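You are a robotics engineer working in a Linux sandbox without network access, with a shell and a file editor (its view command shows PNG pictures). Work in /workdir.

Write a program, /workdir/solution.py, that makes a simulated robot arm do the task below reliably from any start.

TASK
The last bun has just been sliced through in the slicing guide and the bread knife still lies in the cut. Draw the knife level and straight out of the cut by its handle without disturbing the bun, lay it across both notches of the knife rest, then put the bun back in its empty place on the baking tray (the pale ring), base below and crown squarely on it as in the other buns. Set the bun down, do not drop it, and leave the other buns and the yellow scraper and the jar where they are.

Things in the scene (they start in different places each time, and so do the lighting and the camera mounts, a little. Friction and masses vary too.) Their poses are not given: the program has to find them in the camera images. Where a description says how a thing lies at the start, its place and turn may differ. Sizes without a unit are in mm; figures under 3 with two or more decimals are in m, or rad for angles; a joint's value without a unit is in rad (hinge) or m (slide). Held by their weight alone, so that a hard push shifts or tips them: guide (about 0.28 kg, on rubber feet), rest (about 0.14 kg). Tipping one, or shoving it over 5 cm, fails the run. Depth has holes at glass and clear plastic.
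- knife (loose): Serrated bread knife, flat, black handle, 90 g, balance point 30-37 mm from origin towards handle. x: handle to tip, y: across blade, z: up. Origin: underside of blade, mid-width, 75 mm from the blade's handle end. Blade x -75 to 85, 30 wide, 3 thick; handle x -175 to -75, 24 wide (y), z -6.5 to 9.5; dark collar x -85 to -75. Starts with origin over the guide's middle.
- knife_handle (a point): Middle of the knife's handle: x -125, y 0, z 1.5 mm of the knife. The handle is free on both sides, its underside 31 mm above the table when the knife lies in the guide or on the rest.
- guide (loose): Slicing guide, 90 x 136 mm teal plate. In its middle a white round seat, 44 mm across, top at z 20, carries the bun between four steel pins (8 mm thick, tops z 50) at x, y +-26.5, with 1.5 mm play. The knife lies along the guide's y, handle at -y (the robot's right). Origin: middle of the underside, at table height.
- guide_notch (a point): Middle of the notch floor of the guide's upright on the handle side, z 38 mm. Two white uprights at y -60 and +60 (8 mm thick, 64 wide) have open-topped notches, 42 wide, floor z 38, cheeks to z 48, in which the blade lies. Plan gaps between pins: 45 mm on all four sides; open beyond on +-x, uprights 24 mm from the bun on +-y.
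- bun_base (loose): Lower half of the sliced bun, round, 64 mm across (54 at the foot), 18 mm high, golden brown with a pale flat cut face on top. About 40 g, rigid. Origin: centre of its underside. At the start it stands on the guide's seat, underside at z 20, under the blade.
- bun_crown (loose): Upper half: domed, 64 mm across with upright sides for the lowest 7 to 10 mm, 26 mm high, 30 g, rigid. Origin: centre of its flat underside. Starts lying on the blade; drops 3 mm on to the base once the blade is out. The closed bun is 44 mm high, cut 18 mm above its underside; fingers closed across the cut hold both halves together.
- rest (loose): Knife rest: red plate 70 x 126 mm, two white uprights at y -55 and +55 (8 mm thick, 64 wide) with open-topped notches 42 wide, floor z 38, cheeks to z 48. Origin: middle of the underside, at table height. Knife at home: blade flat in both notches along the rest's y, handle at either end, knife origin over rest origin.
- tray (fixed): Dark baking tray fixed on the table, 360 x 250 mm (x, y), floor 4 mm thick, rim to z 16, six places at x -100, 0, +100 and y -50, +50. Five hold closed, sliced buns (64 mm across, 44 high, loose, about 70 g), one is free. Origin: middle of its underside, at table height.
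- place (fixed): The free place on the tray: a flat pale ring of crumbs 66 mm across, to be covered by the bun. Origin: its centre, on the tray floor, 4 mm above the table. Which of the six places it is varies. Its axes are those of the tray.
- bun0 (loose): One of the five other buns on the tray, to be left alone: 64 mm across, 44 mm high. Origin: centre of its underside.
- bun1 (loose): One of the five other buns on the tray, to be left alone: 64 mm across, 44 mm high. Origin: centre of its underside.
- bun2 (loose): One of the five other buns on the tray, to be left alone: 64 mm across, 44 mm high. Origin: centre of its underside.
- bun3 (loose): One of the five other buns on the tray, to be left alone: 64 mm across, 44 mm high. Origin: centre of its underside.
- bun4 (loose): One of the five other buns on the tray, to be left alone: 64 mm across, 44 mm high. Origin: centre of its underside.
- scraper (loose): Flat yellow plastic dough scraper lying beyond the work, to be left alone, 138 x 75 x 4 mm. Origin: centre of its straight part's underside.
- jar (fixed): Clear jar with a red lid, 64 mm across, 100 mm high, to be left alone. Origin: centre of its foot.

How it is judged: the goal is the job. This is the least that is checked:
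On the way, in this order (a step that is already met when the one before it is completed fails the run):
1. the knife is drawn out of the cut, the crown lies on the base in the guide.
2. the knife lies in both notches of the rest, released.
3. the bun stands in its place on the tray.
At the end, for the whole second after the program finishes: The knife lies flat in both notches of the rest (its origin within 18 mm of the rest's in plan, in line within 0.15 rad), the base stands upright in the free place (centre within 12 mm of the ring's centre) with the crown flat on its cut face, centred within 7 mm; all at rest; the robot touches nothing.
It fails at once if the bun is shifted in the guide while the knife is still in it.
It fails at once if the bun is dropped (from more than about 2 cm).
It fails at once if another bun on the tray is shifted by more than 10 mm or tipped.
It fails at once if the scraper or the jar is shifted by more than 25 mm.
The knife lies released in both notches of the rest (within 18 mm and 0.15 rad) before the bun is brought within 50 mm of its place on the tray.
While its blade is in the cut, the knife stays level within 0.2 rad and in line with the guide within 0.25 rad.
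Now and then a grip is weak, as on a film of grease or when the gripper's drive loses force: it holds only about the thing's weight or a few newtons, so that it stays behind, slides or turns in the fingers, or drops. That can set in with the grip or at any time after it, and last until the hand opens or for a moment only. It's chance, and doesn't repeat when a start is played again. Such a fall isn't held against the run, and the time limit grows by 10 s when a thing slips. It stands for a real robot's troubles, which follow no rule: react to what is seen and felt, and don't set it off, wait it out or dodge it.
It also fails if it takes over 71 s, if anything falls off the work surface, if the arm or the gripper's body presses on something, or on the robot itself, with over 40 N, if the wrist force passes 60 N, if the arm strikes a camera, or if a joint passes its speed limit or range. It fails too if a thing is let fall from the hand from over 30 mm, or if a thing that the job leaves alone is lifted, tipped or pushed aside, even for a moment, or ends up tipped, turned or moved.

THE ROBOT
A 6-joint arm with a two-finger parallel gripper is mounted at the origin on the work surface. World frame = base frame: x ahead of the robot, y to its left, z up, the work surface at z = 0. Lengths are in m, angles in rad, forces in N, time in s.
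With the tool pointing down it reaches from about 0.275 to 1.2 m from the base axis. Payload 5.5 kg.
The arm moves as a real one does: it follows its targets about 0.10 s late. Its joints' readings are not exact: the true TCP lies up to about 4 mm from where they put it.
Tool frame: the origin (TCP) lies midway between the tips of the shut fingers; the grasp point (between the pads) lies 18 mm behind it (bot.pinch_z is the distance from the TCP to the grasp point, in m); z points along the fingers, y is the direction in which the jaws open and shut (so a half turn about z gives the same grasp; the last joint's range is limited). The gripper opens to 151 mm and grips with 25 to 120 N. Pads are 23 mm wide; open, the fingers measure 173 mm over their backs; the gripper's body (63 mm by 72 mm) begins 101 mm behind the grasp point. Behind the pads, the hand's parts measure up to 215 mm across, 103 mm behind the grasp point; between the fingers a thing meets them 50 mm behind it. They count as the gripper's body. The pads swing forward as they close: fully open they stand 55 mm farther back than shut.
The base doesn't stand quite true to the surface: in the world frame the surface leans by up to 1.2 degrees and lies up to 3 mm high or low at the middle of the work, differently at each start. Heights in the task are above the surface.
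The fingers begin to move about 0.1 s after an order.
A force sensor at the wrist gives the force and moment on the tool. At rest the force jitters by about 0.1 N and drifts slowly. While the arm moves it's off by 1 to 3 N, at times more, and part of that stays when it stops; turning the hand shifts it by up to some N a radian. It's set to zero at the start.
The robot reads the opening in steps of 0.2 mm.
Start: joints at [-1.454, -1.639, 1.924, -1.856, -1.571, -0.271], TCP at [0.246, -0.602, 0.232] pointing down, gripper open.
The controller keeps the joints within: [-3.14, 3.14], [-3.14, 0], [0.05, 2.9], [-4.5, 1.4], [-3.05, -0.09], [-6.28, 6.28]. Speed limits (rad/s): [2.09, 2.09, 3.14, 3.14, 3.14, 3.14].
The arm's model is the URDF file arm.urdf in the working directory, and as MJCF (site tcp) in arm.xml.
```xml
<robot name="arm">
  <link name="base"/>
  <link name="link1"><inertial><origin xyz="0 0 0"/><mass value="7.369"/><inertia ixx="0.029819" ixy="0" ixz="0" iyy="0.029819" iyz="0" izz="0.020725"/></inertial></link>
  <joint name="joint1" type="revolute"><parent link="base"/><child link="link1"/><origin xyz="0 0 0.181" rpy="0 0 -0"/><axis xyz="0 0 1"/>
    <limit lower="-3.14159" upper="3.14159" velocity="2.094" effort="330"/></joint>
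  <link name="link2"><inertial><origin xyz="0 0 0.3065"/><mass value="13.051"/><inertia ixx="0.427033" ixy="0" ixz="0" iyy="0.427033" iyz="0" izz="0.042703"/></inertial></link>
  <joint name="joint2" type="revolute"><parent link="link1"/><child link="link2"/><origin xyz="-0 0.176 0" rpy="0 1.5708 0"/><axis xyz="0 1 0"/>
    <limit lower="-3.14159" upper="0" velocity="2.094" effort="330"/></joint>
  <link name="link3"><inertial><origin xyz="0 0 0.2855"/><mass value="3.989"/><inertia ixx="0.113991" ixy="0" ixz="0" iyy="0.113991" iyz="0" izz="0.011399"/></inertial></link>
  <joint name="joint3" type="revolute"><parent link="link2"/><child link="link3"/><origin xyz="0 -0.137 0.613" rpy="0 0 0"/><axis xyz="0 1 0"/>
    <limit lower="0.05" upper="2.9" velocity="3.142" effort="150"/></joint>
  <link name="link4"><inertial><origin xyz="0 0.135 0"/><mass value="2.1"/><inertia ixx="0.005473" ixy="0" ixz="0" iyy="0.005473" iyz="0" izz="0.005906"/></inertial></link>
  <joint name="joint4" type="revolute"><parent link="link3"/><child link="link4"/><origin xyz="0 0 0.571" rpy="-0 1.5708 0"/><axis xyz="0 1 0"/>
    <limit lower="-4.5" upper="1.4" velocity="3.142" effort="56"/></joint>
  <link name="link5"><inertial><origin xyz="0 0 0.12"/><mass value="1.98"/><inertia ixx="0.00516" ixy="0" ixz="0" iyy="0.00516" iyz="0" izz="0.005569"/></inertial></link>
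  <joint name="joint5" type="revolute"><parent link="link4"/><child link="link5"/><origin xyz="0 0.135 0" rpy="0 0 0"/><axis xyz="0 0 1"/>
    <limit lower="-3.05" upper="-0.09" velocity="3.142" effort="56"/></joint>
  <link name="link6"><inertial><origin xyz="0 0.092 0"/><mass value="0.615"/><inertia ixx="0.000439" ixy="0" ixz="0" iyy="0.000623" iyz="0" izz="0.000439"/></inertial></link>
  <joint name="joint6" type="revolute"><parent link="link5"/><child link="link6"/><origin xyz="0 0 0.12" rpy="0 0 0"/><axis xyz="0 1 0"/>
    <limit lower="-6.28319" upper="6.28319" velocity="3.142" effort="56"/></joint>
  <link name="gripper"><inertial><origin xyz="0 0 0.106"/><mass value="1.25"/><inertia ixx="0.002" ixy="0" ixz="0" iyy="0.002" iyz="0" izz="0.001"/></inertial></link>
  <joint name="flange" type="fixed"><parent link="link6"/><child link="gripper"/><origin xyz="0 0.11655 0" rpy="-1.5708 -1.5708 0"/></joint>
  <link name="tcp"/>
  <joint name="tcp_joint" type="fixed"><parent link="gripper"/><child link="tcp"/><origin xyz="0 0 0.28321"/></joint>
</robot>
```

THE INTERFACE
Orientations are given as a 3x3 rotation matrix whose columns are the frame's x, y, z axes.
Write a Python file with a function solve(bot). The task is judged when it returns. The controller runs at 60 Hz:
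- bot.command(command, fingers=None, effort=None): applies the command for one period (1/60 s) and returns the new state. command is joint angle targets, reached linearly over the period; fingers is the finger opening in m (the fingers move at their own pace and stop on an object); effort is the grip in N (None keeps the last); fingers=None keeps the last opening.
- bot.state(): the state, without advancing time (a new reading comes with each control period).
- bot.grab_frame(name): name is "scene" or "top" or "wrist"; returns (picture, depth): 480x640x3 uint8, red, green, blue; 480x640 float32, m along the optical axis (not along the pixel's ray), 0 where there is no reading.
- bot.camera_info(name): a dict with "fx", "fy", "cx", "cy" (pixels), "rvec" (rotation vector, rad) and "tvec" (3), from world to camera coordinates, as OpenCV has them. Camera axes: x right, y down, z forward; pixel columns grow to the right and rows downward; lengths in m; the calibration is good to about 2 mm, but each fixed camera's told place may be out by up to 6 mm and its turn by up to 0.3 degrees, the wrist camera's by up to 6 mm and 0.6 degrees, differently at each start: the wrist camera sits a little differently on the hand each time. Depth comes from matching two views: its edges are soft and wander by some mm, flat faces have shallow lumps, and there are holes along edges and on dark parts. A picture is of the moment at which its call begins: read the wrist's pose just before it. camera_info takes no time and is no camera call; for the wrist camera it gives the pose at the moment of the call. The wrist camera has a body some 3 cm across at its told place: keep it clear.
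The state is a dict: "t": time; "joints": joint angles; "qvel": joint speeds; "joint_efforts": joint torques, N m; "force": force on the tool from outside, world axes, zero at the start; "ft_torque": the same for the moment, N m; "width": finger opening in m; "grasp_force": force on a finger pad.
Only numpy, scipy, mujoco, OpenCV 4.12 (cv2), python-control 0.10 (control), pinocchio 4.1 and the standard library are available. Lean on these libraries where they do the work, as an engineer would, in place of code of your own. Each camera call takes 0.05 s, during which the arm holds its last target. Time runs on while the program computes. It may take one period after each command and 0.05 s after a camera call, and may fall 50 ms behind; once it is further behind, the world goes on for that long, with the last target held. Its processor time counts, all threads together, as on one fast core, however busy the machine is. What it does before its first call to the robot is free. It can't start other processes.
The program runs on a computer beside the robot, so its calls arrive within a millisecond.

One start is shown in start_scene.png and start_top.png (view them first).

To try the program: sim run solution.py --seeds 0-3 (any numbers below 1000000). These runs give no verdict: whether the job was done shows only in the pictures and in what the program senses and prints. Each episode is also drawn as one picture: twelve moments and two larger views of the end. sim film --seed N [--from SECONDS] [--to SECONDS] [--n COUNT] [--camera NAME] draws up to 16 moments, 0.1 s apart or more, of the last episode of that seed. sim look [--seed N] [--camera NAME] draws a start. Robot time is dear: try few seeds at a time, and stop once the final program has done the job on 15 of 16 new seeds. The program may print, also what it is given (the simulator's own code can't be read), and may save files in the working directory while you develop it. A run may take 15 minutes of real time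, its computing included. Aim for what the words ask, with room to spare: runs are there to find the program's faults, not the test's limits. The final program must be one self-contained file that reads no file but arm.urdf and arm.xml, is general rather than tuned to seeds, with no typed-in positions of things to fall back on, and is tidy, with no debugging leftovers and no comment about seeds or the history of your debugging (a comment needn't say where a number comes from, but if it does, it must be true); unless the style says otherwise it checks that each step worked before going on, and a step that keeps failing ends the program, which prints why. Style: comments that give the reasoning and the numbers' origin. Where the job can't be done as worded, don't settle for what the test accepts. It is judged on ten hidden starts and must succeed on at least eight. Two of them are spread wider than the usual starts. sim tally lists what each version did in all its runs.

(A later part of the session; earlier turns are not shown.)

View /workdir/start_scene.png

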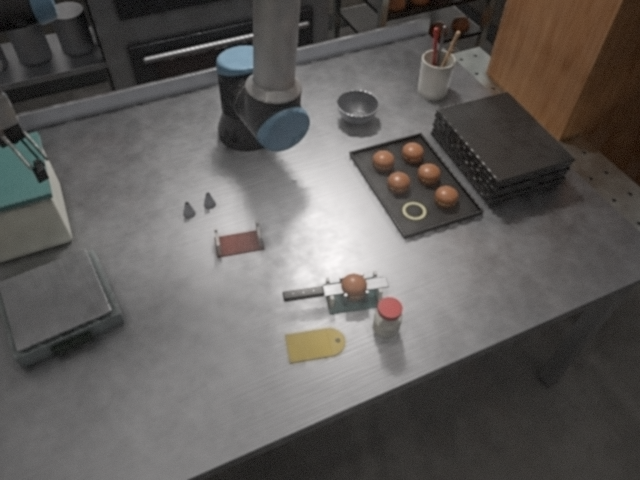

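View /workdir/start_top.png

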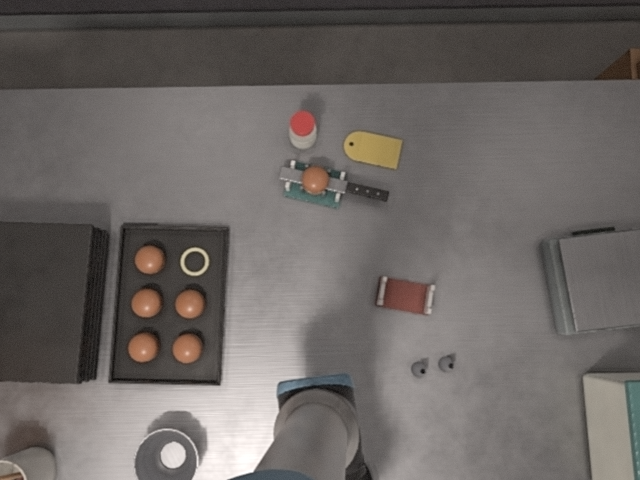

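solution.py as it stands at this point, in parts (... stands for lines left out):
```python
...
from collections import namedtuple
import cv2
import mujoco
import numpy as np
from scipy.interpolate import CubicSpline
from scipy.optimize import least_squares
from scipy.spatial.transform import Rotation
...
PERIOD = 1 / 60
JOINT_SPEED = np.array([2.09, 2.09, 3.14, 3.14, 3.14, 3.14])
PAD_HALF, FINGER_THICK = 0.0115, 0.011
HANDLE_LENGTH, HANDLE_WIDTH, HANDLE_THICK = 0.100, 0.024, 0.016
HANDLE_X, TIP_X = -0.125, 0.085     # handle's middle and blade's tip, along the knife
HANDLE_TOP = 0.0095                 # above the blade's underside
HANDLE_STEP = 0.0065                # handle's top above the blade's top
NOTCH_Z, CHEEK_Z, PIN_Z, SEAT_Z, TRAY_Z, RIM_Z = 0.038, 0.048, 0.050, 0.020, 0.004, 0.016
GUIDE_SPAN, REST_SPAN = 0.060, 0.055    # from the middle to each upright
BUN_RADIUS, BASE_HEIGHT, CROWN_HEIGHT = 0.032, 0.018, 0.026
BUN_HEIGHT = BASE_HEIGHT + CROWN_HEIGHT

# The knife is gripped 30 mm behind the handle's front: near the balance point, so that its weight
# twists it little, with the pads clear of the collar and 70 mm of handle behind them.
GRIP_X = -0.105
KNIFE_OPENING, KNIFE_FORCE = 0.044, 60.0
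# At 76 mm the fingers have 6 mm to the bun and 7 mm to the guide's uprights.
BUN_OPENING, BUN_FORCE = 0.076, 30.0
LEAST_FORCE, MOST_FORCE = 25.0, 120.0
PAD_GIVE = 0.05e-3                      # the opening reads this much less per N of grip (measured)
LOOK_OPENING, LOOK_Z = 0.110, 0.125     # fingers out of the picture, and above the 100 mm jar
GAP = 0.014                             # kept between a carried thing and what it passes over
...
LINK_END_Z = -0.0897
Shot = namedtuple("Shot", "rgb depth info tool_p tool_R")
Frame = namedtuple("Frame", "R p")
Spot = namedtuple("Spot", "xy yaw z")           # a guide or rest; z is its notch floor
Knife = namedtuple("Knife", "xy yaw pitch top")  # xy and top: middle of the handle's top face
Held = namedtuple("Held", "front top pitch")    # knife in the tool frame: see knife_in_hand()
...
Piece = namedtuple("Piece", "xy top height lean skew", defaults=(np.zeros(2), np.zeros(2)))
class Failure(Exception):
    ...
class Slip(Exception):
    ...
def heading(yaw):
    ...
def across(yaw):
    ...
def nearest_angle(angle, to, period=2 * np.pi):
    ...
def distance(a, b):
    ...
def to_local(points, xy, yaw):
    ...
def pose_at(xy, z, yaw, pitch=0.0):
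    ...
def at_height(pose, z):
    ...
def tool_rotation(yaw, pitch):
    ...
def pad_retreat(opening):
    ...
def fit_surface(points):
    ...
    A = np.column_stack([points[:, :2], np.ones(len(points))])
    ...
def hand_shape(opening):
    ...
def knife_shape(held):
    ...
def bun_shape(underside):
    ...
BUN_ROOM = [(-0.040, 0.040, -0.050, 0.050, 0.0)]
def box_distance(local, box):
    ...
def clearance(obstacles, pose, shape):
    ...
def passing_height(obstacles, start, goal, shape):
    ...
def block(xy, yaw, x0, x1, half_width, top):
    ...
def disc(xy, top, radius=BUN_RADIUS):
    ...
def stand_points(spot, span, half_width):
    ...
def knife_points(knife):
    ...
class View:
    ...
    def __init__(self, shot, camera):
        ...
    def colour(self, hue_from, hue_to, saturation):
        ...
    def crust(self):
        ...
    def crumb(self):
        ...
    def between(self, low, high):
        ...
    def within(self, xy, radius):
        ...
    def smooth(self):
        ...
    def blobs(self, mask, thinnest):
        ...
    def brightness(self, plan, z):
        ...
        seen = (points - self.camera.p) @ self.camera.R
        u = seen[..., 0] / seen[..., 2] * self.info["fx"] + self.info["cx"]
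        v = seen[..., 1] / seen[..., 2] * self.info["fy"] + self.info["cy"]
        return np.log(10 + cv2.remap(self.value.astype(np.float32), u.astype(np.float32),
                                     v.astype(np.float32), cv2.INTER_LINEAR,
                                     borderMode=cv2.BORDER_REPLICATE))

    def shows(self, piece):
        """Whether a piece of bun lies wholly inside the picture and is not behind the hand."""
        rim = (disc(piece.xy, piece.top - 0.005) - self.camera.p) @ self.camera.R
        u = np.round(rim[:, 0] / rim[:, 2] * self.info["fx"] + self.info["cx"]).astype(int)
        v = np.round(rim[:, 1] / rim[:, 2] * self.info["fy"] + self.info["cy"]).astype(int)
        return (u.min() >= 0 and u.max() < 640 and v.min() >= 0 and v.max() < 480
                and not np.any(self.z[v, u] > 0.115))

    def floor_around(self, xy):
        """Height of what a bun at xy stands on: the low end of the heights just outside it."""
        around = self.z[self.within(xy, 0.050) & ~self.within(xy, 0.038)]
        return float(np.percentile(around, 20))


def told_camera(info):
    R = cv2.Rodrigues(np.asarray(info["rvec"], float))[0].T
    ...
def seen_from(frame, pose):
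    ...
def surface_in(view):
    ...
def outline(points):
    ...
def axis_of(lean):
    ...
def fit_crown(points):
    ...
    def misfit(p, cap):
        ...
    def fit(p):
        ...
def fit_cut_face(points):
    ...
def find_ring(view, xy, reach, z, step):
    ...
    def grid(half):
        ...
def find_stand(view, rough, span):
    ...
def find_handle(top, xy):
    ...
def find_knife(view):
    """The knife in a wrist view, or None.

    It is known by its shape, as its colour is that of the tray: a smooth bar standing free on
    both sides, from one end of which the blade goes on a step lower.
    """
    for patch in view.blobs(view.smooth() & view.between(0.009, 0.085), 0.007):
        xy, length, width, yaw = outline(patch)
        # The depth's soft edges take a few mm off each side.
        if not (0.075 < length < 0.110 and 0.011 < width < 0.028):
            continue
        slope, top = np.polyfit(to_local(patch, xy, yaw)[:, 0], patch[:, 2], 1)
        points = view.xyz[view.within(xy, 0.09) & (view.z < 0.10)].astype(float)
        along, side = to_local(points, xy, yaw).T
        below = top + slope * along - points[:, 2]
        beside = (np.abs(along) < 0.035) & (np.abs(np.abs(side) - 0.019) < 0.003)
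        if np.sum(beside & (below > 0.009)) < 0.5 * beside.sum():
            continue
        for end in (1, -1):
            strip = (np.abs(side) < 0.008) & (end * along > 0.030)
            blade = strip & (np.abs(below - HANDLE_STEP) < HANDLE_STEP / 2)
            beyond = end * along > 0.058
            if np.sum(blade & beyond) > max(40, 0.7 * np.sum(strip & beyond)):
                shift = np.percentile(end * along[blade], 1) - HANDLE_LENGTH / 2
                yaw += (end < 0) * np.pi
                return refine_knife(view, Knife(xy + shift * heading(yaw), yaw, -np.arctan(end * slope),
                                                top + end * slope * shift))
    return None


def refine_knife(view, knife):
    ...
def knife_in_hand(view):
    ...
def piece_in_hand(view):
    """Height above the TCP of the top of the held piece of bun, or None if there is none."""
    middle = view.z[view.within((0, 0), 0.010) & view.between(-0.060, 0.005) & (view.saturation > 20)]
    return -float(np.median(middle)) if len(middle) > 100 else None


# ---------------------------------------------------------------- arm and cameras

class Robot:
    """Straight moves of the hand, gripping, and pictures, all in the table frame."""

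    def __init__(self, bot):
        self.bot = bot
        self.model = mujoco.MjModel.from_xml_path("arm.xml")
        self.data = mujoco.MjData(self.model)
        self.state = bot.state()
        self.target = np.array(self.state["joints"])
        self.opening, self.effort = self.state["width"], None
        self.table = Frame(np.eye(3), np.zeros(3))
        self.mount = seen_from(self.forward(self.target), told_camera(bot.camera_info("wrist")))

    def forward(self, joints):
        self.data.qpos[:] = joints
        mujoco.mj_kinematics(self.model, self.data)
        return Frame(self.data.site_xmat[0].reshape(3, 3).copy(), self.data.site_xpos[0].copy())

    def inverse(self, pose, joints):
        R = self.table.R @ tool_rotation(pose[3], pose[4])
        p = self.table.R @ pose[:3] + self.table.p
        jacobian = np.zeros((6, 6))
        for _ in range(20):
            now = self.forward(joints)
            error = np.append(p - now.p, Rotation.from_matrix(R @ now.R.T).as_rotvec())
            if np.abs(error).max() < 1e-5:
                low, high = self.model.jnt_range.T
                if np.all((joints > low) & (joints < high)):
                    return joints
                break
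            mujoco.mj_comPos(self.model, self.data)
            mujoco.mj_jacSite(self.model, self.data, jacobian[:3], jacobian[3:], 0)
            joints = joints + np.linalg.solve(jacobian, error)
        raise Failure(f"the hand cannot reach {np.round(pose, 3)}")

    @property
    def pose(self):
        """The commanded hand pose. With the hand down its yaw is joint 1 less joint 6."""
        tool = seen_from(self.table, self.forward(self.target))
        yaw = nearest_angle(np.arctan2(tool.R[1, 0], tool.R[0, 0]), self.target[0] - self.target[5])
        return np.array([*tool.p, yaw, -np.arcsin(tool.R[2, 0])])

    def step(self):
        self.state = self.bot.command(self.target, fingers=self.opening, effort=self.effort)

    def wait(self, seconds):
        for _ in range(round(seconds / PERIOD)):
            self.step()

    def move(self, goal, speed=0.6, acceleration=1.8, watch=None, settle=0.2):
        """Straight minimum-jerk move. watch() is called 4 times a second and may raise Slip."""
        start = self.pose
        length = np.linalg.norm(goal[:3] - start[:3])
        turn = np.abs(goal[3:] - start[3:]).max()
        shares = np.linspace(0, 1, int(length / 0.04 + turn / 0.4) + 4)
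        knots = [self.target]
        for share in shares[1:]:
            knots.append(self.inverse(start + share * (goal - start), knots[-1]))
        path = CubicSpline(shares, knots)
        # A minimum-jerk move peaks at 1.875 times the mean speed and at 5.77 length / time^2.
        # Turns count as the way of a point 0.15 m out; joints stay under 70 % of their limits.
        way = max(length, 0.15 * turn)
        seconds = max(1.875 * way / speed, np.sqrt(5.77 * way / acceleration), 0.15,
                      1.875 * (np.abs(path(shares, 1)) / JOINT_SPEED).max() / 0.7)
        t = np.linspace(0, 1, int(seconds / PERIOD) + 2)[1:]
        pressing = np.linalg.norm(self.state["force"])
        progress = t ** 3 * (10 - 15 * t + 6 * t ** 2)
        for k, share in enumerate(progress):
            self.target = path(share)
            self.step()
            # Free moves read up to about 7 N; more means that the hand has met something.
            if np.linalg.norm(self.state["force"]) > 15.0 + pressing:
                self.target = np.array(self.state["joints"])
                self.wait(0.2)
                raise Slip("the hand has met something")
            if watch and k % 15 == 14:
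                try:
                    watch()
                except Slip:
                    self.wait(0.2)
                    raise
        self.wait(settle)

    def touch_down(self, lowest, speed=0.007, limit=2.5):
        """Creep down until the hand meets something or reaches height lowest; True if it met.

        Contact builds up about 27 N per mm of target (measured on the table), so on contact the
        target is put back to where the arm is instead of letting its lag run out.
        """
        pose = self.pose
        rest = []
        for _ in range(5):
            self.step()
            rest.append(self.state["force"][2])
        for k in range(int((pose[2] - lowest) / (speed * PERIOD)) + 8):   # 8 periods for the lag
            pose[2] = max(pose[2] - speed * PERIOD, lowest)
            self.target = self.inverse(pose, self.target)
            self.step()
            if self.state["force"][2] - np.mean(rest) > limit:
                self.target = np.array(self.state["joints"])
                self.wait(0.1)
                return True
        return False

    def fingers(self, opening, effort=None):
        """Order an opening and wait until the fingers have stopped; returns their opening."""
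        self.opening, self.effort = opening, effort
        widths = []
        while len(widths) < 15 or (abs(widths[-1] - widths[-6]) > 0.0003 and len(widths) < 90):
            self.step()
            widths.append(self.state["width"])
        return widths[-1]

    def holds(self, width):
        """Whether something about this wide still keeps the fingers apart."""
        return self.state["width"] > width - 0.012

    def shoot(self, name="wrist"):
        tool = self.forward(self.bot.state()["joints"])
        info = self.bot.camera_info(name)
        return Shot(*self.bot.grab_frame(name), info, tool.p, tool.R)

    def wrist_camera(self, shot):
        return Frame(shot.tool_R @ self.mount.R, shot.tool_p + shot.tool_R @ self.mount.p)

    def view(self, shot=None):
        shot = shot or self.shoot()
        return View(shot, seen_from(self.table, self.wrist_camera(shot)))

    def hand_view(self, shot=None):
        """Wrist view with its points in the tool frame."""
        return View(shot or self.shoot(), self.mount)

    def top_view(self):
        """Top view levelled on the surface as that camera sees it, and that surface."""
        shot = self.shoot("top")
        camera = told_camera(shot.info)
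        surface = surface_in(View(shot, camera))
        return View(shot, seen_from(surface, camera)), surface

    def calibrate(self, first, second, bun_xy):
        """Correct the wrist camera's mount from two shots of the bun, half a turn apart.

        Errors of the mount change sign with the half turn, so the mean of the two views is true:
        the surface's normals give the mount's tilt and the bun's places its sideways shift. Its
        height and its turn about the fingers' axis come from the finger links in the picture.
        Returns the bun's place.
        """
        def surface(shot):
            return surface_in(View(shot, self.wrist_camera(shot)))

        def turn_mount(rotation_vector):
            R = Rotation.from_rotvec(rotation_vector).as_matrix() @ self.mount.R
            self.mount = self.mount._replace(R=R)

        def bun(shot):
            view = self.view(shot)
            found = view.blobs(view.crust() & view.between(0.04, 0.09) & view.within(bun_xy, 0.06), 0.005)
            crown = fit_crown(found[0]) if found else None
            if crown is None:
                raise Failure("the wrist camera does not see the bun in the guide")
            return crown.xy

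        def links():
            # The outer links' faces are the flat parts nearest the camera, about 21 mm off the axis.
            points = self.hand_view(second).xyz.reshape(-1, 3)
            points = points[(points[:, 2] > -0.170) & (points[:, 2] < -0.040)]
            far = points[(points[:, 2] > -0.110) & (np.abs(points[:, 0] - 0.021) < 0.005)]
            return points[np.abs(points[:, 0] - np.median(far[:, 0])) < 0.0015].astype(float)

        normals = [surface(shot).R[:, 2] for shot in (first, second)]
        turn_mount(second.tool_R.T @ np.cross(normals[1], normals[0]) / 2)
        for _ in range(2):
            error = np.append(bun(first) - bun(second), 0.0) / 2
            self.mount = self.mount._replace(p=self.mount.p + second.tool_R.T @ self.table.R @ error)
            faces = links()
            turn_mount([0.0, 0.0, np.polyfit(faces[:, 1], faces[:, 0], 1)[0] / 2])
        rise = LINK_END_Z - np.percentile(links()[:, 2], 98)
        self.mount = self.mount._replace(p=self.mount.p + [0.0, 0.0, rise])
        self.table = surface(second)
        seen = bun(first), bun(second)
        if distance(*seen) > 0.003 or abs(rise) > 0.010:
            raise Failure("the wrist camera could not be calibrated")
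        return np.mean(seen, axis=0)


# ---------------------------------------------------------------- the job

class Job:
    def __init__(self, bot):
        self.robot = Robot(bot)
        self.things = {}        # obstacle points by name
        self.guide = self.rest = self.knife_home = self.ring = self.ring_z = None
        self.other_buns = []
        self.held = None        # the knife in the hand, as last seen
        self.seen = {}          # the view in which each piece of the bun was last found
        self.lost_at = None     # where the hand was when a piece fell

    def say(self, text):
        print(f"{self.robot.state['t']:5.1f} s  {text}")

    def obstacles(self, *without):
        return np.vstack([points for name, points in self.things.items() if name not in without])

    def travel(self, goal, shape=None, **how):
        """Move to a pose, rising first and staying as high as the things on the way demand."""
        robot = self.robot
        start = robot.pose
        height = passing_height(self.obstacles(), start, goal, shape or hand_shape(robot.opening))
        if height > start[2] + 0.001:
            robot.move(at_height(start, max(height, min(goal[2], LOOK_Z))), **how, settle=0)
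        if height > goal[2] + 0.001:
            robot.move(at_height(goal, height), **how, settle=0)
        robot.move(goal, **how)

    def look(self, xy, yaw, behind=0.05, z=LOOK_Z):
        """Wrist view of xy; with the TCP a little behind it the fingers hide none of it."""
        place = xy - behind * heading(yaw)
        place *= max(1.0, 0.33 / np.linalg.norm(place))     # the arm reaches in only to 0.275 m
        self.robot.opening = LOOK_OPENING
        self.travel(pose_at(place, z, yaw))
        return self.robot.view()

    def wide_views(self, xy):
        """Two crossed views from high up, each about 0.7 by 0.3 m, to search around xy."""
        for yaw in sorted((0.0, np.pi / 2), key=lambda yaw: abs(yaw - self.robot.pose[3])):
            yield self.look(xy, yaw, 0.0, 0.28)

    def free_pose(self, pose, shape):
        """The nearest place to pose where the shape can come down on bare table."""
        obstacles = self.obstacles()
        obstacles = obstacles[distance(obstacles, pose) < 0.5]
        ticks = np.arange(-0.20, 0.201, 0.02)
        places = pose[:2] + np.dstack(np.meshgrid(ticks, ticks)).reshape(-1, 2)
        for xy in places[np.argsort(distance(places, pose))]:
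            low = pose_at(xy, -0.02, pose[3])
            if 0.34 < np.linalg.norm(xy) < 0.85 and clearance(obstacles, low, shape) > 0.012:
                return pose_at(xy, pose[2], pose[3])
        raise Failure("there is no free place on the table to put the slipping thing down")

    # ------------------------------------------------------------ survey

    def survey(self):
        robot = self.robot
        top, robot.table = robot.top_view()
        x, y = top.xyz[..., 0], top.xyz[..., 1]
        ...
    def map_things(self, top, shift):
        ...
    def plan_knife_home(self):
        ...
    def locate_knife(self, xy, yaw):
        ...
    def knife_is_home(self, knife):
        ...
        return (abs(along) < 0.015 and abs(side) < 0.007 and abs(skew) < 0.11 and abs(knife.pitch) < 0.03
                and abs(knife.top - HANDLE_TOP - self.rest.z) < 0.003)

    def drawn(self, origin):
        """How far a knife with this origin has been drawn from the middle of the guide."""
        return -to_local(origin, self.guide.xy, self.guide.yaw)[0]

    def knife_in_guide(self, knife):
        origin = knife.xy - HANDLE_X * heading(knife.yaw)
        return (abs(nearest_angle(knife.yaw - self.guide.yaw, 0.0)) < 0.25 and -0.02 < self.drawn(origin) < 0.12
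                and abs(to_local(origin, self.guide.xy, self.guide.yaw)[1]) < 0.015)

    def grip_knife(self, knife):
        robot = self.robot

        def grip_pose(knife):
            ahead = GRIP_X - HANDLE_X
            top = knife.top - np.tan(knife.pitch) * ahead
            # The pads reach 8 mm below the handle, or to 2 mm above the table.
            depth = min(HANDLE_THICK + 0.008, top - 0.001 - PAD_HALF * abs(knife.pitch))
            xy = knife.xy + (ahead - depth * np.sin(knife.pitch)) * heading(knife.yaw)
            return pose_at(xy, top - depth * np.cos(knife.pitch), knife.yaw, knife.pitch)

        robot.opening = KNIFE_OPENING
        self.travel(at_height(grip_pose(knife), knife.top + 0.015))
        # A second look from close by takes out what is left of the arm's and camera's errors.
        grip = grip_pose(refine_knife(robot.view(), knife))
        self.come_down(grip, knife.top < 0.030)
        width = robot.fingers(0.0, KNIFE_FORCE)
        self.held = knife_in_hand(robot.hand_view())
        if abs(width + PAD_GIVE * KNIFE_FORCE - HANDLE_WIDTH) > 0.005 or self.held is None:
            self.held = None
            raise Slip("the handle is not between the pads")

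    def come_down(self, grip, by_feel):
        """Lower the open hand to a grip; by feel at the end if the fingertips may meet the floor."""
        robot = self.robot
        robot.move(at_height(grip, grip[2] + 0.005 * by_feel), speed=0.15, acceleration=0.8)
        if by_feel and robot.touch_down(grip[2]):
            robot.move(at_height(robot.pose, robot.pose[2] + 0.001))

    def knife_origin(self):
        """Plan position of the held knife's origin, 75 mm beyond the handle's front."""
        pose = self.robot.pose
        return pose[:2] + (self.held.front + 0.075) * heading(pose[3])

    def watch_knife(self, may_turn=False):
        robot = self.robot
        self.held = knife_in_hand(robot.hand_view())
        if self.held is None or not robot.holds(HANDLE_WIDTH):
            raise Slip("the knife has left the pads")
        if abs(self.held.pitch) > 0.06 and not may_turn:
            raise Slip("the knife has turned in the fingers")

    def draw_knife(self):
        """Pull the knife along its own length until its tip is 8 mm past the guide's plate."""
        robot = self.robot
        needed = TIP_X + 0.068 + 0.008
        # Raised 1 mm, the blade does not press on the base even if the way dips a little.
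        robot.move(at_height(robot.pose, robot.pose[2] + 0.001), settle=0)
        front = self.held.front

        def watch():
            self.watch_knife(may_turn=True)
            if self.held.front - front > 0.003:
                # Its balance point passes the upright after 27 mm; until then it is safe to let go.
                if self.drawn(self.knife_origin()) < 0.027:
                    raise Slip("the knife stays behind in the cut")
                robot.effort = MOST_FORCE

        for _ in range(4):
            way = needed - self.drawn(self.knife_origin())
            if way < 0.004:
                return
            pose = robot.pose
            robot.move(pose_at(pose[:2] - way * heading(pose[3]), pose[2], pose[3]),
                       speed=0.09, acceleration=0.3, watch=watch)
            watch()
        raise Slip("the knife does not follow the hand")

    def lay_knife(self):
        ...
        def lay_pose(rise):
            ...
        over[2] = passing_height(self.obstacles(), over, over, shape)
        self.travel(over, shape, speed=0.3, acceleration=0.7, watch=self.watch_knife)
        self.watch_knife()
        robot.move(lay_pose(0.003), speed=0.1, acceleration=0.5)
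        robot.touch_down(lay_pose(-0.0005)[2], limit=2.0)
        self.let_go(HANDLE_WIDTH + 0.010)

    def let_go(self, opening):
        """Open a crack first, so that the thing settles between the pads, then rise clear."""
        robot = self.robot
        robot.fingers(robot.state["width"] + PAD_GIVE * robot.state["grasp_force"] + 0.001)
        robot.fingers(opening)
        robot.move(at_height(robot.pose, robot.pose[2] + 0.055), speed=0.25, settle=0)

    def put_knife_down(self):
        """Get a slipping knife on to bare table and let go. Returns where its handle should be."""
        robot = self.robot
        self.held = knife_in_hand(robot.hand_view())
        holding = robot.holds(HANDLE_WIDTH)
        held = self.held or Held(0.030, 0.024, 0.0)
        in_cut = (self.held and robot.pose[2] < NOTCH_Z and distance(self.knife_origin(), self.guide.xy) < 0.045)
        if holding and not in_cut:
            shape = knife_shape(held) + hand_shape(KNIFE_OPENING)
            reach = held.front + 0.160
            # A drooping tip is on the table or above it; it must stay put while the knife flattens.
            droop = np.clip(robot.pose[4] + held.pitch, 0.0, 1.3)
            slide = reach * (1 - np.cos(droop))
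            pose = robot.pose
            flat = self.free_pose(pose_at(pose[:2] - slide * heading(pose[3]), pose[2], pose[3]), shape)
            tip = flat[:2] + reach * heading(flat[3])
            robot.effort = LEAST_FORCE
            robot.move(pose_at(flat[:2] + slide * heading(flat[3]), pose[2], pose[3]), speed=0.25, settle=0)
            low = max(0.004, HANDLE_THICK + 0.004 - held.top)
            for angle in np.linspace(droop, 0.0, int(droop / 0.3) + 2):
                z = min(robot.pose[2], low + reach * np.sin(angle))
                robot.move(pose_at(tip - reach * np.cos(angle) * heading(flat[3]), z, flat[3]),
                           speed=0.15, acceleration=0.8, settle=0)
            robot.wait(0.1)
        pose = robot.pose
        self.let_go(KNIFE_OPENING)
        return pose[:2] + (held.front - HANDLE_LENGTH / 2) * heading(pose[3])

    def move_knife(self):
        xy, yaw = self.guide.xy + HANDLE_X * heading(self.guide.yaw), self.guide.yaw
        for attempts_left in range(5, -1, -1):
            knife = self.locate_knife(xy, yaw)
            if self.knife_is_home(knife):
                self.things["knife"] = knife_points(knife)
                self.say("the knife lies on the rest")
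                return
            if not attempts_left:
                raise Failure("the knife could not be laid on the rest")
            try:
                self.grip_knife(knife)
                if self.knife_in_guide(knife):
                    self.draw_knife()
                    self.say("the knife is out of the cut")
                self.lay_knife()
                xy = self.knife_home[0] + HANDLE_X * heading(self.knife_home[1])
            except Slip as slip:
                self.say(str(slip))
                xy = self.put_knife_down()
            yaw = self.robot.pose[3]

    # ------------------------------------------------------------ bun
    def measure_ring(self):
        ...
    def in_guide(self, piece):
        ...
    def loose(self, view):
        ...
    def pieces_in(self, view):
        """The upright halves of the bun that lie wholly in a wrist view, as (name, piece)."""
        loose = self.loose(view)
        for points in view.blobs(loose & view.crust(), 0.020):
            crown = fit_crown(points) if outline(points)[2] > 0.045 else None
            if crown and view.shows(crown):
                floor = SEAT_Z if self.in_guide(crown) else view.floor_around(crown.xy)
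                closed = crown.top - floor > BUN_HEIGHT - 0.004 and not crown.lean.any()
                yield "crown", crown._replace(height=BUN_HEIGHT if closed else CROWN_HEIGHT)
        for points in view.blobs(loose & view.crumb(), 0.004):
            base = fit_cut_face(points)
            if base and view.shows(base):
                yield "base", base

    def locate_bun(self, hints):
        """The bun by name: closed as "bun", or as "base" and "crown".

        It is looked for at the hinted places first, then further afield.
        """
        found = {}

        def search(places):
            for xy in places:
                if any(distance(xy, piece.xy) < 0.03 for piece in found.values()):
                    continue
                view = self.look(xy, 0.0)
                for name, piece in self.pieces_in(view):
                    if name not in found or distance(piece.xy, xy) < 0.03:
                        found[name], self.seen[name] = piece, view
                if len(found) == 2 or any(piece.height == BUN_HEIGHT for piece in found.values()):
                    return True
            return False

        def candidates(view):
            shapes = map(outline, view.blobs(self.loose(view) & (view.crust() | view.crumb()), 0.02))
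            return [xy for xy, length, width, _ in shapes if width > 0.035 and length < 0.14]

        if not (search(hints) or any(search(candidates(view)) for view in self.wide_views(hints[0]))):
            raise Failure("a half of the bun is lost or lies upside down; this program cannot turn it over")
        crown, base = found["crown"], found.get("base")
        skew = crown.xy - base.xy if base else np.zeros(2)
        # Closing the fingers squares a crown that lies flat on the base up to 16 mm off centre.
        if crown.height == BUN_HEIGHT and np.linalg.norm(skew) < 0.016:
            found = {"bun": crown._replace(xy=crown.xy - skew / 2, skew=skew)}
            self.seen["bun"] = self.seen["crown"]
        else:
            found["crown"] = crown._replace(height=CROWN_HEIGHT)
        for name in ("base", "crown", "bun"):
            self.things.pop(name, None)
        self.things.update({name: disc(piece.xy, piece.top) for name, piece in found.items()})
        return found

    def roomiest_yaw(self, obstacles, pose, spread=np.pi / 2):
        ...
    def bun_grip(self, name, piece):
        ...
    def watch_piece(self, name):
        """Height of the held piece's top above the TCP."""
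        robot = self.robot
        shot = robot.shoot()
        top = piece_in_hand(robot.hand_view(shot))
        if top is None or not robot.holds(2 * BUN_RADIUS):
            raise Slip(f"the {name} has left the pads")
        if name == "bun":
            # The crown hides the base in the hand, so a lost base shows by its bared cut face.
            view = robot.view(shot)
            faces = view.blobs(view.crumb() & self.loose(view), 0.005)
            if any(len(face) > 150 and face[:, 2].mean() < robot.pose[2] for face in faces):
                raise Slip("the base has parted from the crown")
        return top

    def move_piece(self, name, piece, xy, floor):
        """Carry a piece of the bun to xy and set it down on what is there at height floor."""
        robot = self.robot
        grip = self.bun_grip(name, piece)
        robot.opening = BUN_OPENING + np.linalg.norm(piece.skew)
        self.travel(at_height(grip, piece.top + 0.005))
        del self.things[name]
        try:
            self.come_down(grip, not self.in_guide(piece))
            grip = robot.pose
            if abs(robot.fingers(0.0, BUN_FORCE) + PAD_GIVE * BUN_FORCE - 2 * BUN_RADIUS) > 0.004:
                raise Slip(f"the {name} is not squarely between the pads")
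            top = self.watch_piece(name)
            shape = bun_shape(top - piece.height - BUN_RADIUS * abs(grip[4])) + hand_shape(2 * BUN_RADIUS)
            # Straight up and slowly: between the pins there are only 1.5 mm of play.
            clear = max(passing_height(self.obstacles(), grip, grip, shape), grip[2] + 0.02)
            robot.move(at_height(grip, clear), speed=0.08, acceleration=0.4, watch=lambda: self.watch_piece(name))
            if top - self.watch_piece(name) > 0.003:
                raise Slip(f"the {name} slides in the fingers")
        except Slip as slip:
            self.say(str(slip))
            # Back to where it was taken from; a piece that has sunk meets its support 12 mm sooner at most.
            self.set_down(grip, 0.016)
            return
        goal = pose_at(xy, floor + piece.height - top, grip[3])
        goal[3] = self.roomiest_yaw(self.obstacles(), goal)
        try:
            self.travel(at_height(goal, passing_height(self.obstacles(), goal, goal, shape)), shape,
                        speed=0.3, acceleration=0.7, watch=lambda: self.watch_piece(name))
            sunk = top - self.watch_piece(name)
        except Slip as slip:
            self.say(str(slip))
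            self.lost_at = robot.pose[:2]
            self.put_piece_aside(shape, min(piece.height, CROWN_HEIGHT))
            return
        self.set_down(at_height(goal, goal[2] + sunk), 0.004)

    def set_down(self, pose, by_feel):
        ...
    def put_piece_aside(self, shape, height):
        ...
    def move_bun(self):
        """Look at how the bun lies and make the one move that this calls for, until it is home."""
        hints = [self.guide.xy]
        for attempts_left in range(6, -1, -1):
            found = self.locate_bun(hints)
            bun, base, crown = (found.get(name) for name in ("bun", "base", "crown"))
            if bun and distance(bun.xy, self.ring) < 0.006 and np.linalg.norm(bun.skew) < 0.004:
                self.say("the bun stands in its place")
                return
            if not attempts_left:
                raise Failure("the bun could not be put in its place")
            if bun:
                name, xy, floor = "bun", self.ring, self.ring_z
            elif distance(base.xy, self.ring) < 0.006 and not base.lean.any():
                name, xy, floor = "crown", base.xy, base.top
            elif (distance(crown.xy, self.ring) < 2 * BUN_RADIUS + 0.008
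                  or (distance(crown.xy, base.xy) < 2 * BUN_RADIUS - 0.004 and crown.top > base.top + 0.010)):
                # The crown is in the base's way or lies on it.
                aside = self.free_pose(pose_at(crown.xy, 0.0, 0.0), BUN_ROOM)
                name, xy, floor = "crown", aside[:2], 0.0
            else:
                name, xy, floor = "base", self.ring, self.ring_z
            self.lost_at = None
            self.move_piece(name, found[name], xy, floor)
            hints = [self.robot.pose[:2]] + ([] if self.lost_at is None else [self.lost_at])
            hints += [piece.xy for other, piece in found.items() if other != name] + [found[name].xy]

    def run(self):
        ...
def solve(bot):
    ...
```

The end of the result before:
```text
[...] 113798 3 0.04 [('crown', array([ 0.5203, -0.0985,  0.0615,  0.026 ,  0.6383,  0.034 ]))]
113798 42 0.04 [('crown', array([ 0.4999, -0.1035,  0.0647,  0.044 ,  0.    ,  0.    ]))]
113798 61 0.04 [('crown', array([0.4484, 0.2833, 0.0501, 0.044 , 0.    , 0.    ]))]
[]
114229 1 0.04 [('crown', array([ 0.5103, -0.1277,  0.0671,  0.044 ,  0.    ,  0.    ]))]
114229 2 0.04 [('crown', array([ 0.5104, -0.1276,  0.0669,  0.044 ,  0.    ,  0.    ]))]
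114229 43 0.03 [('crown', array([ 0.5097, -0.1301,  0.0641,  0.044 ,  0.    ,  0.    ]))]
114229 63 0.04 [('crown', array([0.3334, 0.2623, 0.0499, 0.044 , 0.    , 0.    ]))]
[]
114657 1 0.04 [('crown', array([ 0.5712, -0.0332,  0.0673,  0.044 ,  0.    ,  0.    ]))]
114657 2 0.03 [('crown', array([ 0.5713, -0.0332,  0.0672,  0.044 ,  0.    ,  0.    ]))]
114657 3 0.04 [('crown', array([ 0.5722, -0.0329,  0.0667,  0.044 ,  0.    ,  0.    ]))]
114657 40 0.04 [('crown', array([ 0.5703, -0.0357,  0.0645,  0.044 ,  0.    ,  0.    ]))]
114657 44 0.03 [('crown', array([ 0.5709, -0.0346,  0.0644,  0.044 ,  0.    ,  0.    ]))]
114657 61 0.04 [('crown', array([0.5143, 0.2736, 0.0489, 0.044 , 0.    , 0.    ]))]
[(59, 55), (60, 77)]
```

```bash
cd /workdir; cat > ed.py <<'E'
s=open('solution.py').read()
def rep(a,b):
    global s
    assert s.count(a)==1,(s.count(a),a); s=s.replace(a,b)
def cut(a,b,new):
    global s
    i=s.index(a); j=s.index(b,i); s=s[:i]+new+s[j:]
def save(): open('solution.py','w').write(s)
E
python - <<'E'
exec(open('ed.py').read())
cut("    def shows(","    def floor_around(","")
rep("if crown and view.shows(crown):","if crown:"); rep("if base and view.shows(base):","if base:")
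rep("that lie wholly in a wrist view","in a wrist view")
cut("        def search(places):","        crown, base = found[",'''        looked = []

        def candidates(view):
            shapes = map(outline, view.blobs(self.loose(view) & (view.crust() | view.crumb()), 0.02))
            return [xy for xy, length, width, _ in shapes if width > 0.030 and length < 0.14]

        def search(places):
            for xy in places:
                if any(distance(xy, known) < 0.03 for known in looked + [p.xy for p in found.values()]):
                    continue
                looked.append(xy)
                view = self.look(xy, 0.0)
                # Farther from the middle the fingers or the picture's edge may hide part of a piece.
                for name, piece in self.pieces_in(view):
                    if distance(piece.xy, xy) < 0.045:
                        found[name], self.seen[name] = piece, view
                closed = any(piece.height == BUN_HEIGHT for piece in found.values())
                if closed or len(found) == 2 or search(candidates(view)):
                    return True
            return False

        if not (search(hints) or any(search(candidates(view)) for view in self.wide_views(hints[0]))):
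            raise Failure("a half of the bun is lost or lies upside down; this program cannot turn it over")
''')
rep("        found = {}\n\n        looked = []\n","        found, looked = {}, []\n")
rep('''            faces = view.blobs(view.crumb() & self.loose(view), 0.005)
''','''            # The ring has that colour too, and beside the held bun's edge its depth is smeared upward.
            raised = self.loose(view) & (view.smooth() | ~view.within(self.ring, 0.06))
            faces = view.blobs(view.crumb() & raised, 0.005)
''')
cut("    def free_pose(","    # ------------------------------------------------------------ survey",'''    def free_pose(self, pose, shape, backward=False):
        """The nearest place to pose where the shape can come down on bare table.

        With backward, only places behind the pose count, and going sideways counts fivefold.
        """
        obstacles = self.obstacles()
        obstacles = obstacles[distance(obstacles, pose) < 0.55]
        ticks = np.arange(-0.26, 0.261, 0.02)
        steps = np.dstack(np.meshgrid(ticks[ticks < 0.001] if backward else ticks, ticks)).reshape(-1, 2)
        for along, side in steps[np.argsort(np.linalg.norm(steps * [1, 5 if backward else 1], axis=1))]:
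            xy = pose[:2] + along * heading(pose[3]) + side * across(pose[3])
            # Within easy reach, and short of the table's far edge (0.95 m in the top view).
            if 0.34 < np.linalg.norm(xy) < 0.80 and clearance(obstacles, pose_at(xy, -0.1, pose[3]), shape) > 0.010:
                return pose_at(xy, pose[2], pose[3])
        raise Failure("there is no free place on the table to put the slipping thing down")

''')
cut("    def knife_in_guide(","    def grip_knife(",'''    def blade_in_guide(self, origin, yaw):
        """Whether a knife with this origin and heading still has its blade in the guide's notch."""
        return (abs(nearest_angle(yaw - self.guide.yaw, 0.0)) < 0.25
                and -0.02 < self.drawn(origin) < TIP_X + GUIDE_SPAN
                and abs(to_local(origin, self.guide.xy, self.guide.yaw)[1]) < 0.015)

''')
rep("if self.knife_in_guide(knife):","if self.blade_in_guide(self.knife_origin(), knife.yaw):")
rep('''    def grip_knife(self, knife):
        robot = self.robot
''','''    def grip_knife(self, knife):
        robot = self.robot
        self.held = None
        if abs(knife.pitch) < 0.02:     # level, but for the noise of the measurement
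            knife = knife._replace(pitch=0.0)
''')
cut("        width = robot.fingers(0.0, KNIFE_FORCE)","    def come_down(",'''        if abs(robot.fingers(0.0, KNIFE_FORCE) + PAD_GIVE * KNIFE_FORCE - HANDLE_WIDTH) > 0.005:
            raise Slip("the handle is not squarely between the pads")
        self.watch_knife(most_turn=0.2)

''')
cut("    def watch_knife(","    def let_go(",'''    def watch_knife(self, most_turn=0.06):
        """Measure the knife in the hand; raise Slip if it is gone or has turned in the fingers."""
        held = knife_in_hand(self.robot.hand_view())
        if held is None or not self.robot.holds(HANDLE_WIDTH):
            raise Slip("the knife has left the pads")
        self.held = held
        if abs(held.pitch) > most_turn:
            raise Slip("the knife has turned in the fingers")

    def draw_knife(self):
        """Pull the knife along its own length until its tip is 8 mm past the guide's plate."""
        robot = self.robot
        needed = TIP_X + 0.068 + 0.008
        # Raised 1 mm, the blade does not press on the base even if the way dips a little.
        # A handle that has sunk to the table in a slip is first lifted back to level.
        pose = robot.pose
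        z = pose[2] if abs(pose[4]) < 0.01 else self.guide.z + HANDLE_TOP - self.held.top
        robot.move(pose_at(pose, z + 0.001, pose[3]), speed=0.1, acceleration=0.5, settle=0)
        front = self.held.front

        def watch():
            # Even a weak grip can finish the draw while the notch carries the blade.
            self.watch_knife(most_turn=0.5)
            if self.held.front - front > 0.003:
                if self.drawn(self.knife_origin()) < PUSH_BACK_LIMIT:
                    raise Slip("the knife stays behind in the cut")
                robot.effort = MOST_FORCE

        for _ in range(4):
            way = needed - self.drawn(self.knife_origin())
            if way < 0.004:
                return
            pose = robot.pose
            robot.move(pose_at(pose[:2] - way * heading(pose[3]), pose[2], pose[3]),
                       speed=0.09, acceleration=0.3, watch=watch)
            watch()
        raise Slip("the knife does not follow the hand")

    def lay_knife(self):
        robot = self.robot
        self.watch_knife()
        origin, yaw = self.knife_home

        def lay_pose(rise):
            """Hand pose that has the blade level, at home, and so much above the notch floors."""
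            ahead = self.held.front + 0.075
            top = [ahead, 0.0, ahead * np.tan(self.held.pitch) - self.held.top]
            tcp = np.append(origin, self.rest.z + HANDLE_TOP + rise) - tool_rotation(yaw, -self.held.pitch) @ top
            return np.array([*tcp, yaw, -self.held.pitch])

        def watch():
            # A blade that droops when it is already over the notches droops into them.
            self.watch_knife(most_turn=0.5 if distance(robot.pose, over) < 0.004 else 0.06)

        shape = knife_shape(self.held) + hand_shape(HANDLE_WIDTH)
        over = lay_pose(0.0)
        over[2] = passing_height(self.obstacles(), over, over, shape)
        self.travel(over, shape, speed=0.3, acceleration=0.7, watch=watch)
        watch()
        if abs(self.held.pitch) > 0.06:
            # In a light grip the far notch turns it back to level as the hand comes down.
            self.say("the knife has drooped into the rest")
            self.held, robot.effort = self.held._replace(pitch=0.0), LEAST_FORCE
        robot.move(lay_pose(0.003), speed=0.1, acceleration=0.5)
        robot.touch_down(lay_pose(-0.0005)[2], limit=2.0)
        self.let_go(HANDLE_WIDTH + 0.010)

''')
cut("    def put_knife_down(","    def move_knife(",'''    def release_slipping_knife(self):
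        """Bring a slipping knife to where it can lie, and let go so that it can be gripped anew."""
        robot = self.robot
        if self.held and robot.holds(HANDLE_WIDTH):
            self.held = knife_in_hand(robot.hand_view()) or self.held
            # The hand's height with the handle, or else the fingertips, 4 mm above the table.
            low = max(0.004, HANDLE_THICK + 0.004 - self.held.top)
            pose = robot.pose
            if pose[2] > NOTCH_Z + 0.005 or not self.blade_in_guide(self.knife_origin(), pose[3]):
                self.flatten_knife(low)
            elif self.drawn(self.knife_origin()) < PUSH_BACK_LIMIT:
                self.push_knife_back()
            else:
                robot.move(at_height(pose, low), speed=0.1, acceleration=0.5)
        self.let_go(KNIFE_OPENING)

    def push_knife_back(self):
        """Return a part-drawn knife to where it lies in the guide unheld.

        At 31 mm drawn its balance point is about over the upright and the crown holds it down,
        while its tip need not find the far notch. Sliding pads push on the blade's shoulders.
        """
        robot = self.robot
        for _ in range(3):
            way = self.drawn(self.knife_origin()) - 0.031
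            if way < 0.003:
                return
            pose = robot.pose
            robot.move(pose_at(pose[:2] + way * heading(pose[3]), pose[2], pose[3]), speed=0.08, acceleration=0.4)
            self.held = knife_in_hand(robot.hand_view()) or self.held

    def flatten_knife(self, low):
        """Lay a drooping knife on bare table, bringing the hand down to height low."""
        robot, held, pose = self.robot, self.held, self.robot.pose
        yaw, reach = pose[3], held.front + 0.160
        droop = np.clip(pose[4] + held.pitch, 0.0, 1.3)
        slide = reach * (1 - np.cos(droop)) * heading(yaw)
        shape = knife_shape(held) + hand_shape(KNIFE_OPENING)
        flat = self.free_pose(pose_at(pose[:2] - slide, pose[2], yaw), shape, backward=True)
        # Backward first: a trailing tip rides over things, whereas sideways it would shove them.
        along, side = to_local(flat[:2] + slide, pose[:2], yaw)
        for leg in (along * heading(yaw), side * across(yaw)):
            if np.linalg.norm(leg) > 0.002:
                self.travel(pose_at(robot.pose[:2] + leg, robot.pose[2], yaw), shape[:1] + shape[2:], speed=0.25)
        # The hand swings down about the tip, and a light grip lets the knife turn in the fingers.
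        robot.effort = LEAST_FORCE
        tip = flat[:2] + reach * heading(yaw)
        for angle in np.linspace(droop, 0.0, int(droop / 0.3) + 2):
            z = min(robot.pose[2], low + reach * np.sin(angle))
            robot.move(pose_at(tip - reach * np.cos(angle) * heading(yaw), z, yaw),
                       speed=0.15, acceleration=0.8, settle=0)
        robot.wait(0.1)

''')
rep('''                xy = self.knife_home[0] + HANDLE_X * heading(self.knife_home[1])
            except Slip as slip:
                self.say(str(slip))
                xy = self.put_knife_down()
            yaw = self.robot.pose[3]
''','''            except Slip as slip:
                self.say(str(slip))
                self.release_slipping_knife()
            yaw = self.robot.pose[3]
            xy = self.robot.pose[:2] + (HANDLE_X - GRIP_X) * heading(yaw)
''')
rep("KNIFE_OPENING, KNIFE_FORCE =",'''# Drawn less than this, the blade reaches past the bun's middle and the crown still lies level on it.
PUSH_BACK_LIMIT = 0.075
KNIFE_OPENING, KNIFE_FORCE =''')
save()
E
python - <<'E'
import re
s=open('/workdir/solution.py').read()
a=s.index("# Drawn less than"); b=s.index("KNIFE_OPENING, KNIFE_FORCE ="); c=s.index("\n",b)+1
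s=s[:a]+s[b:c]+s[a:b]+s[c:]; open('/workdir/solution.py','w').write(s)
E
cat > modes.json <<'E'
{"110625":[["move_piece",5.2,0.25,0.068]], "114657":[["draw_knife",1.6,9,0.02385],["move_piece",4.6,0.2,0.068]], "113798":[["lay_knife",1.7,9,0.02385],["move_piece",6.0,0.2,0.068]]}
E
sim run dev.py --seeds 2,3,4
```

```text
seed 2: ran (66.47 s, 0.27 s of it while the program computed)
  peaks (forces smoothed over 0.04 s; joint_speed as a share of its limit): {'wrist_N': 9.08, 'joint_speed': 0.69}
  printed:
    modes [['move_piece', 5.2, 0.25, 0.068]]
    key 110625
    5.15-6.15 f3 plan_knife_home [0. 0. 0.]
    7.27-7.27 f4 find_knife [ 0.4088 -0.2274  1.397   0.0025  0.0478]
     13.6 s  the knife is out of the cut
     13.6 s  the knife has turned in the fingers
    17.10-17.10 f23 find_knife [ 0.3577 -0.4074  1.4056  0.0464  0.0178]
    18.58-19.50 f24 touch_down (False, np.float64(0.0015), array([ 0.3601, -0.3882,  0.0015,  1.4016,  0.0464]))
    24.52-25.17 f38 touch_down (True, np.float64(0.0307), array([ 0.5874, -0.1957,  0.0316,  1.412 , -0.0012]))
    26.83-26.83 f39 find_knife [ 0.5853 -0.2151  1.4102 -0.0006  0.0468]
     26.8 s  the knife lies on the rest
    29.80-31.97 f41 locate_bun {'bun': array([ 0.4287, -0.1065,  0.0647,  0.044 ,  0.    ,  0.    ,  0.    ,  0.    ])}
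     37.9 s  the bun has left the pads
    39.32-41.63 f59 locate_bun {'base': array([ 0.3792,  0.1808,  0.0293,  0.018 , -0.0421, -0.4128,  0.    ,  0.    ]), 'crown': array([ 0.3577,  0.0965,  0.0268,  0.026 , -0.1174,  0.0465,  0.    ,  0.    ])}
    44.00-44.92 f59 touch_down (False, np.float64(0.0121), array([ 0.38  ,  0.1886,  0.0121,  1.4693, -0.4279]))
    50.60-51.40 f74 touch_down (True, np.float64(0.0012), array([0.3465, 0.3785, 0.0065, 0.7711, 0.    ]))
    52.37-54.83 f76 locate_bun {'base': array([0.346 , 0.3771, 0.0247, 0.018 , 0.    , 0.    , 0.    , 0.    ]), 'crown': array([0.3627, 0.0946, 0.027 , 0.026 , 0.    , 0.    , 0.    , 0.    ])}
    56.30-57.22 f76 touch_down (False, np.float64(-0.0039), array([ 0.3627,  0.0946, -0.0039, -0.    , -0.    ]))
    62.60-63.45 f91 touch_down (True, np.float64(0.0154), array([ 0.3459,  0.3771,  0.0204, -0.    ,  0.0001]))
    64.43-65.17 f92 locate_bun {'bun': array([0.3456, 0.3771, 0.0509, 0.044 , 0.    , 0.    , 0.    , 0.    ])}
     65.1 s  the bun stands in its place
    saved 110625
seed 3: ran (73.98 s, 0.28 s of it while the program computed)
  peaks (forces smoothed over 0.04 s; joint_speed as a share of its limit): {'wrist_N': 9.86, 'joint_speed': 0.69}
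  printed:
    modes [['draw_knife', 1.6, 9, 0.02385], ['move_piece', 4.6, 0.2, 0.068]]
    key 114657
    5.53-6.44 f3 plan_knife_home [0. 0. 0.]
    7.46-7.46 f4 find_knife [ 0.5446 -0.1561  1.3177  0.0057  0.0479]
     13.8 s  the knife is out of the cut
     13.8 s  the knife has turned in the fingers
    16.36-16.36 f23 find_knife [ 0.5078 -0.3179  1.3262  0.048   0.0182]
    17.84-18.76 f24 touch_down (False, np.float64(0.0016), array([ 0.5114, -0.299 ,  0.0016,  1.3222,  0.048 ]))
    23.36-24.07 f37 touch_down (True, np.float64(0.031), array([ 0.7015, -0.1543,  0.0313,  1.5718, -0.0018]))
    25.76-25.76 f38 find_knife [ 0.7059 -0.1739  1.5883  0.0021  0.0468]
     25.7 s  the knife lies on the rest
    28.26-29.52 f40 locate_bun {'bun': array([ 0.5711, -0.039 ,  0.0645,  0.044 ,  0.    ,  0.    ,  0.    ,  0.    ])}
     34.9 s  the bun has left the pads
    36.31-37.74 f55 locate_bun {'crown': array([ 0.5397,  0.2351,  0.0364,  0.026 , -0.035 ,  0.1729,  0.    ,  0.    ]), 'base': array([0.5333, 0.1632, 0.0186, 0.018 , 0.    , 0.    , 0.    , 0.    ])}
    40.32-41.23 f55 touch_down (False, np.float64(0.006), array([ 0.5408,  0.2298,  0.006 , -1.3713, -0.1773]))
    46.43-47.27 f69 touch_down (True, np.float64(-0.0088), array([ 0.6197,  0.1351, -0.0037, -1.1968,  0.    ]))
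    48.25-50.33 f71 locate_bun {'crown': array([0.6198, 0.1352, 0.0263, 0.026 , 0.    , 0.    , 0.    , 0.    ]), 'base': array([0.5324, 0.1629, 0.0186, 0.018 , 0.    , 0.    , 0.    , 0.    ])}
    52.48-53.40 f71 touch_down (False, np.float64(-0.0003), array([ 0.5324,  0.1629, -0.0003, -1.3963, -0.    ]))
    57.38-58.27 f81 touch_down (True, np.float64(-0.0001), array([ 0.515 ,  0.2705,  0.0046, -2.7925, -0.    ]))
    59.23-62.87 f83 locate_bun {'base': array([0.5193, 0.2681, 0.023 , 0.018 , 0.    , 0.    , 0.    , 0.    ]), 'crown': array([0.6201, 0.1351, 0.0262, 0.026 , 0.    , 0.    , 0.    , 0.    ])}
    64.37-65.28 f83 touch_down (False, np.float64(-0.0047), array([ 0.6201,  0.1351, -0.0047, -0.6981, -0.    ]))
    69.87-70.87 f95 touch_down (True, np.float64(0.0182), array([ 0.5193,  0.2681,  0.0221, -0.6981, -0.    ]))
    71.85-72.68 f96 locate_bun {'bun': array([0.5178, 0.2672, 0.049 , 0.044 , 0.    , 0.    , 0.    , 0.    ])}
     72.6 s  the bun stands in its place
    saved 114657
seed 4: ran (58.26 s, 0.26 s of it while the program computed)
  peaks (forces smoothed over 0.04 s; joint_speed as a share of its limit): {'wrist_N': 17.59, 'joint_speed': 0.69}
  printed:
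    modes [['lay_knife', 1.7, 9, 0.02385], ['move_piece', 6.0, 0.2, 0.068]]
    key 113798
    5.28-6.33 f3 plan_knife_home [0. 0. 0.]
    7.49-7.49 f4 find_knife [ 0.4993 -0.2261  1.5649  0.0003  0.0478]
     13.8 s  the knife is out of the cut
     16.3 s  the knife has turned in the fingers
    20.34-20.34 f30 find_knife [ 0.6497 -0.3245  1.5603  0.0381  0.0171]
    21.81-22.73 f31 touch_down (False, np.float64(0.0014), array([ 0.6488, -0.3051,  0.0014,  1.5643,  0.0381]))
     26.3 s  the hand has met something
    30.32-30.32 f42 find_knife [ 0.6868 -0.3204  1.5579  0.0378  0.017 ]
    31.79-32.71 f43 touch_down (False, np.float64(0.0014), array([ 0.6862, -0.3009,  0.0014,  1.5579,  0.0378]))
     36.3 s  the hand has met something
    40.31-40.31 f54 find_knife [ 0.6868 -0.321   1.553   0.039   0.0169]
    41.77-42.69 f55 touch_down (False, np.float64(0.0015), array([ 0.6863, -0.3015,  0.0015,  1.553 ,  0.039 ]))
    46.27-47.08 f64 touch_down (True, np.float64(0.0315), array([ 0.6887, -0.142 ,  0.0328,  1.5595, -0.0055]))
    48.74-48.74 f65 find_knife [ 0.6833 -0.1606  1.4102 -0.0016  0.0468]
     53.0 s  the hand has met something
    56.96-56.96 f74 find_knife [ 0.6871 -0.32    1.5601  0.0382  0.0169]
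     56.9 s  stopped: the knife could not be laid on the rest
    saved 113798
seed 2 drawn, picture: /workdir/pics/film_20_2.png
seed 3 drawn, picture: /workdir/pics/film_20_3.png
seed 4 drawn, picture: /workdir/pics/film_20_4.png
3 run
```

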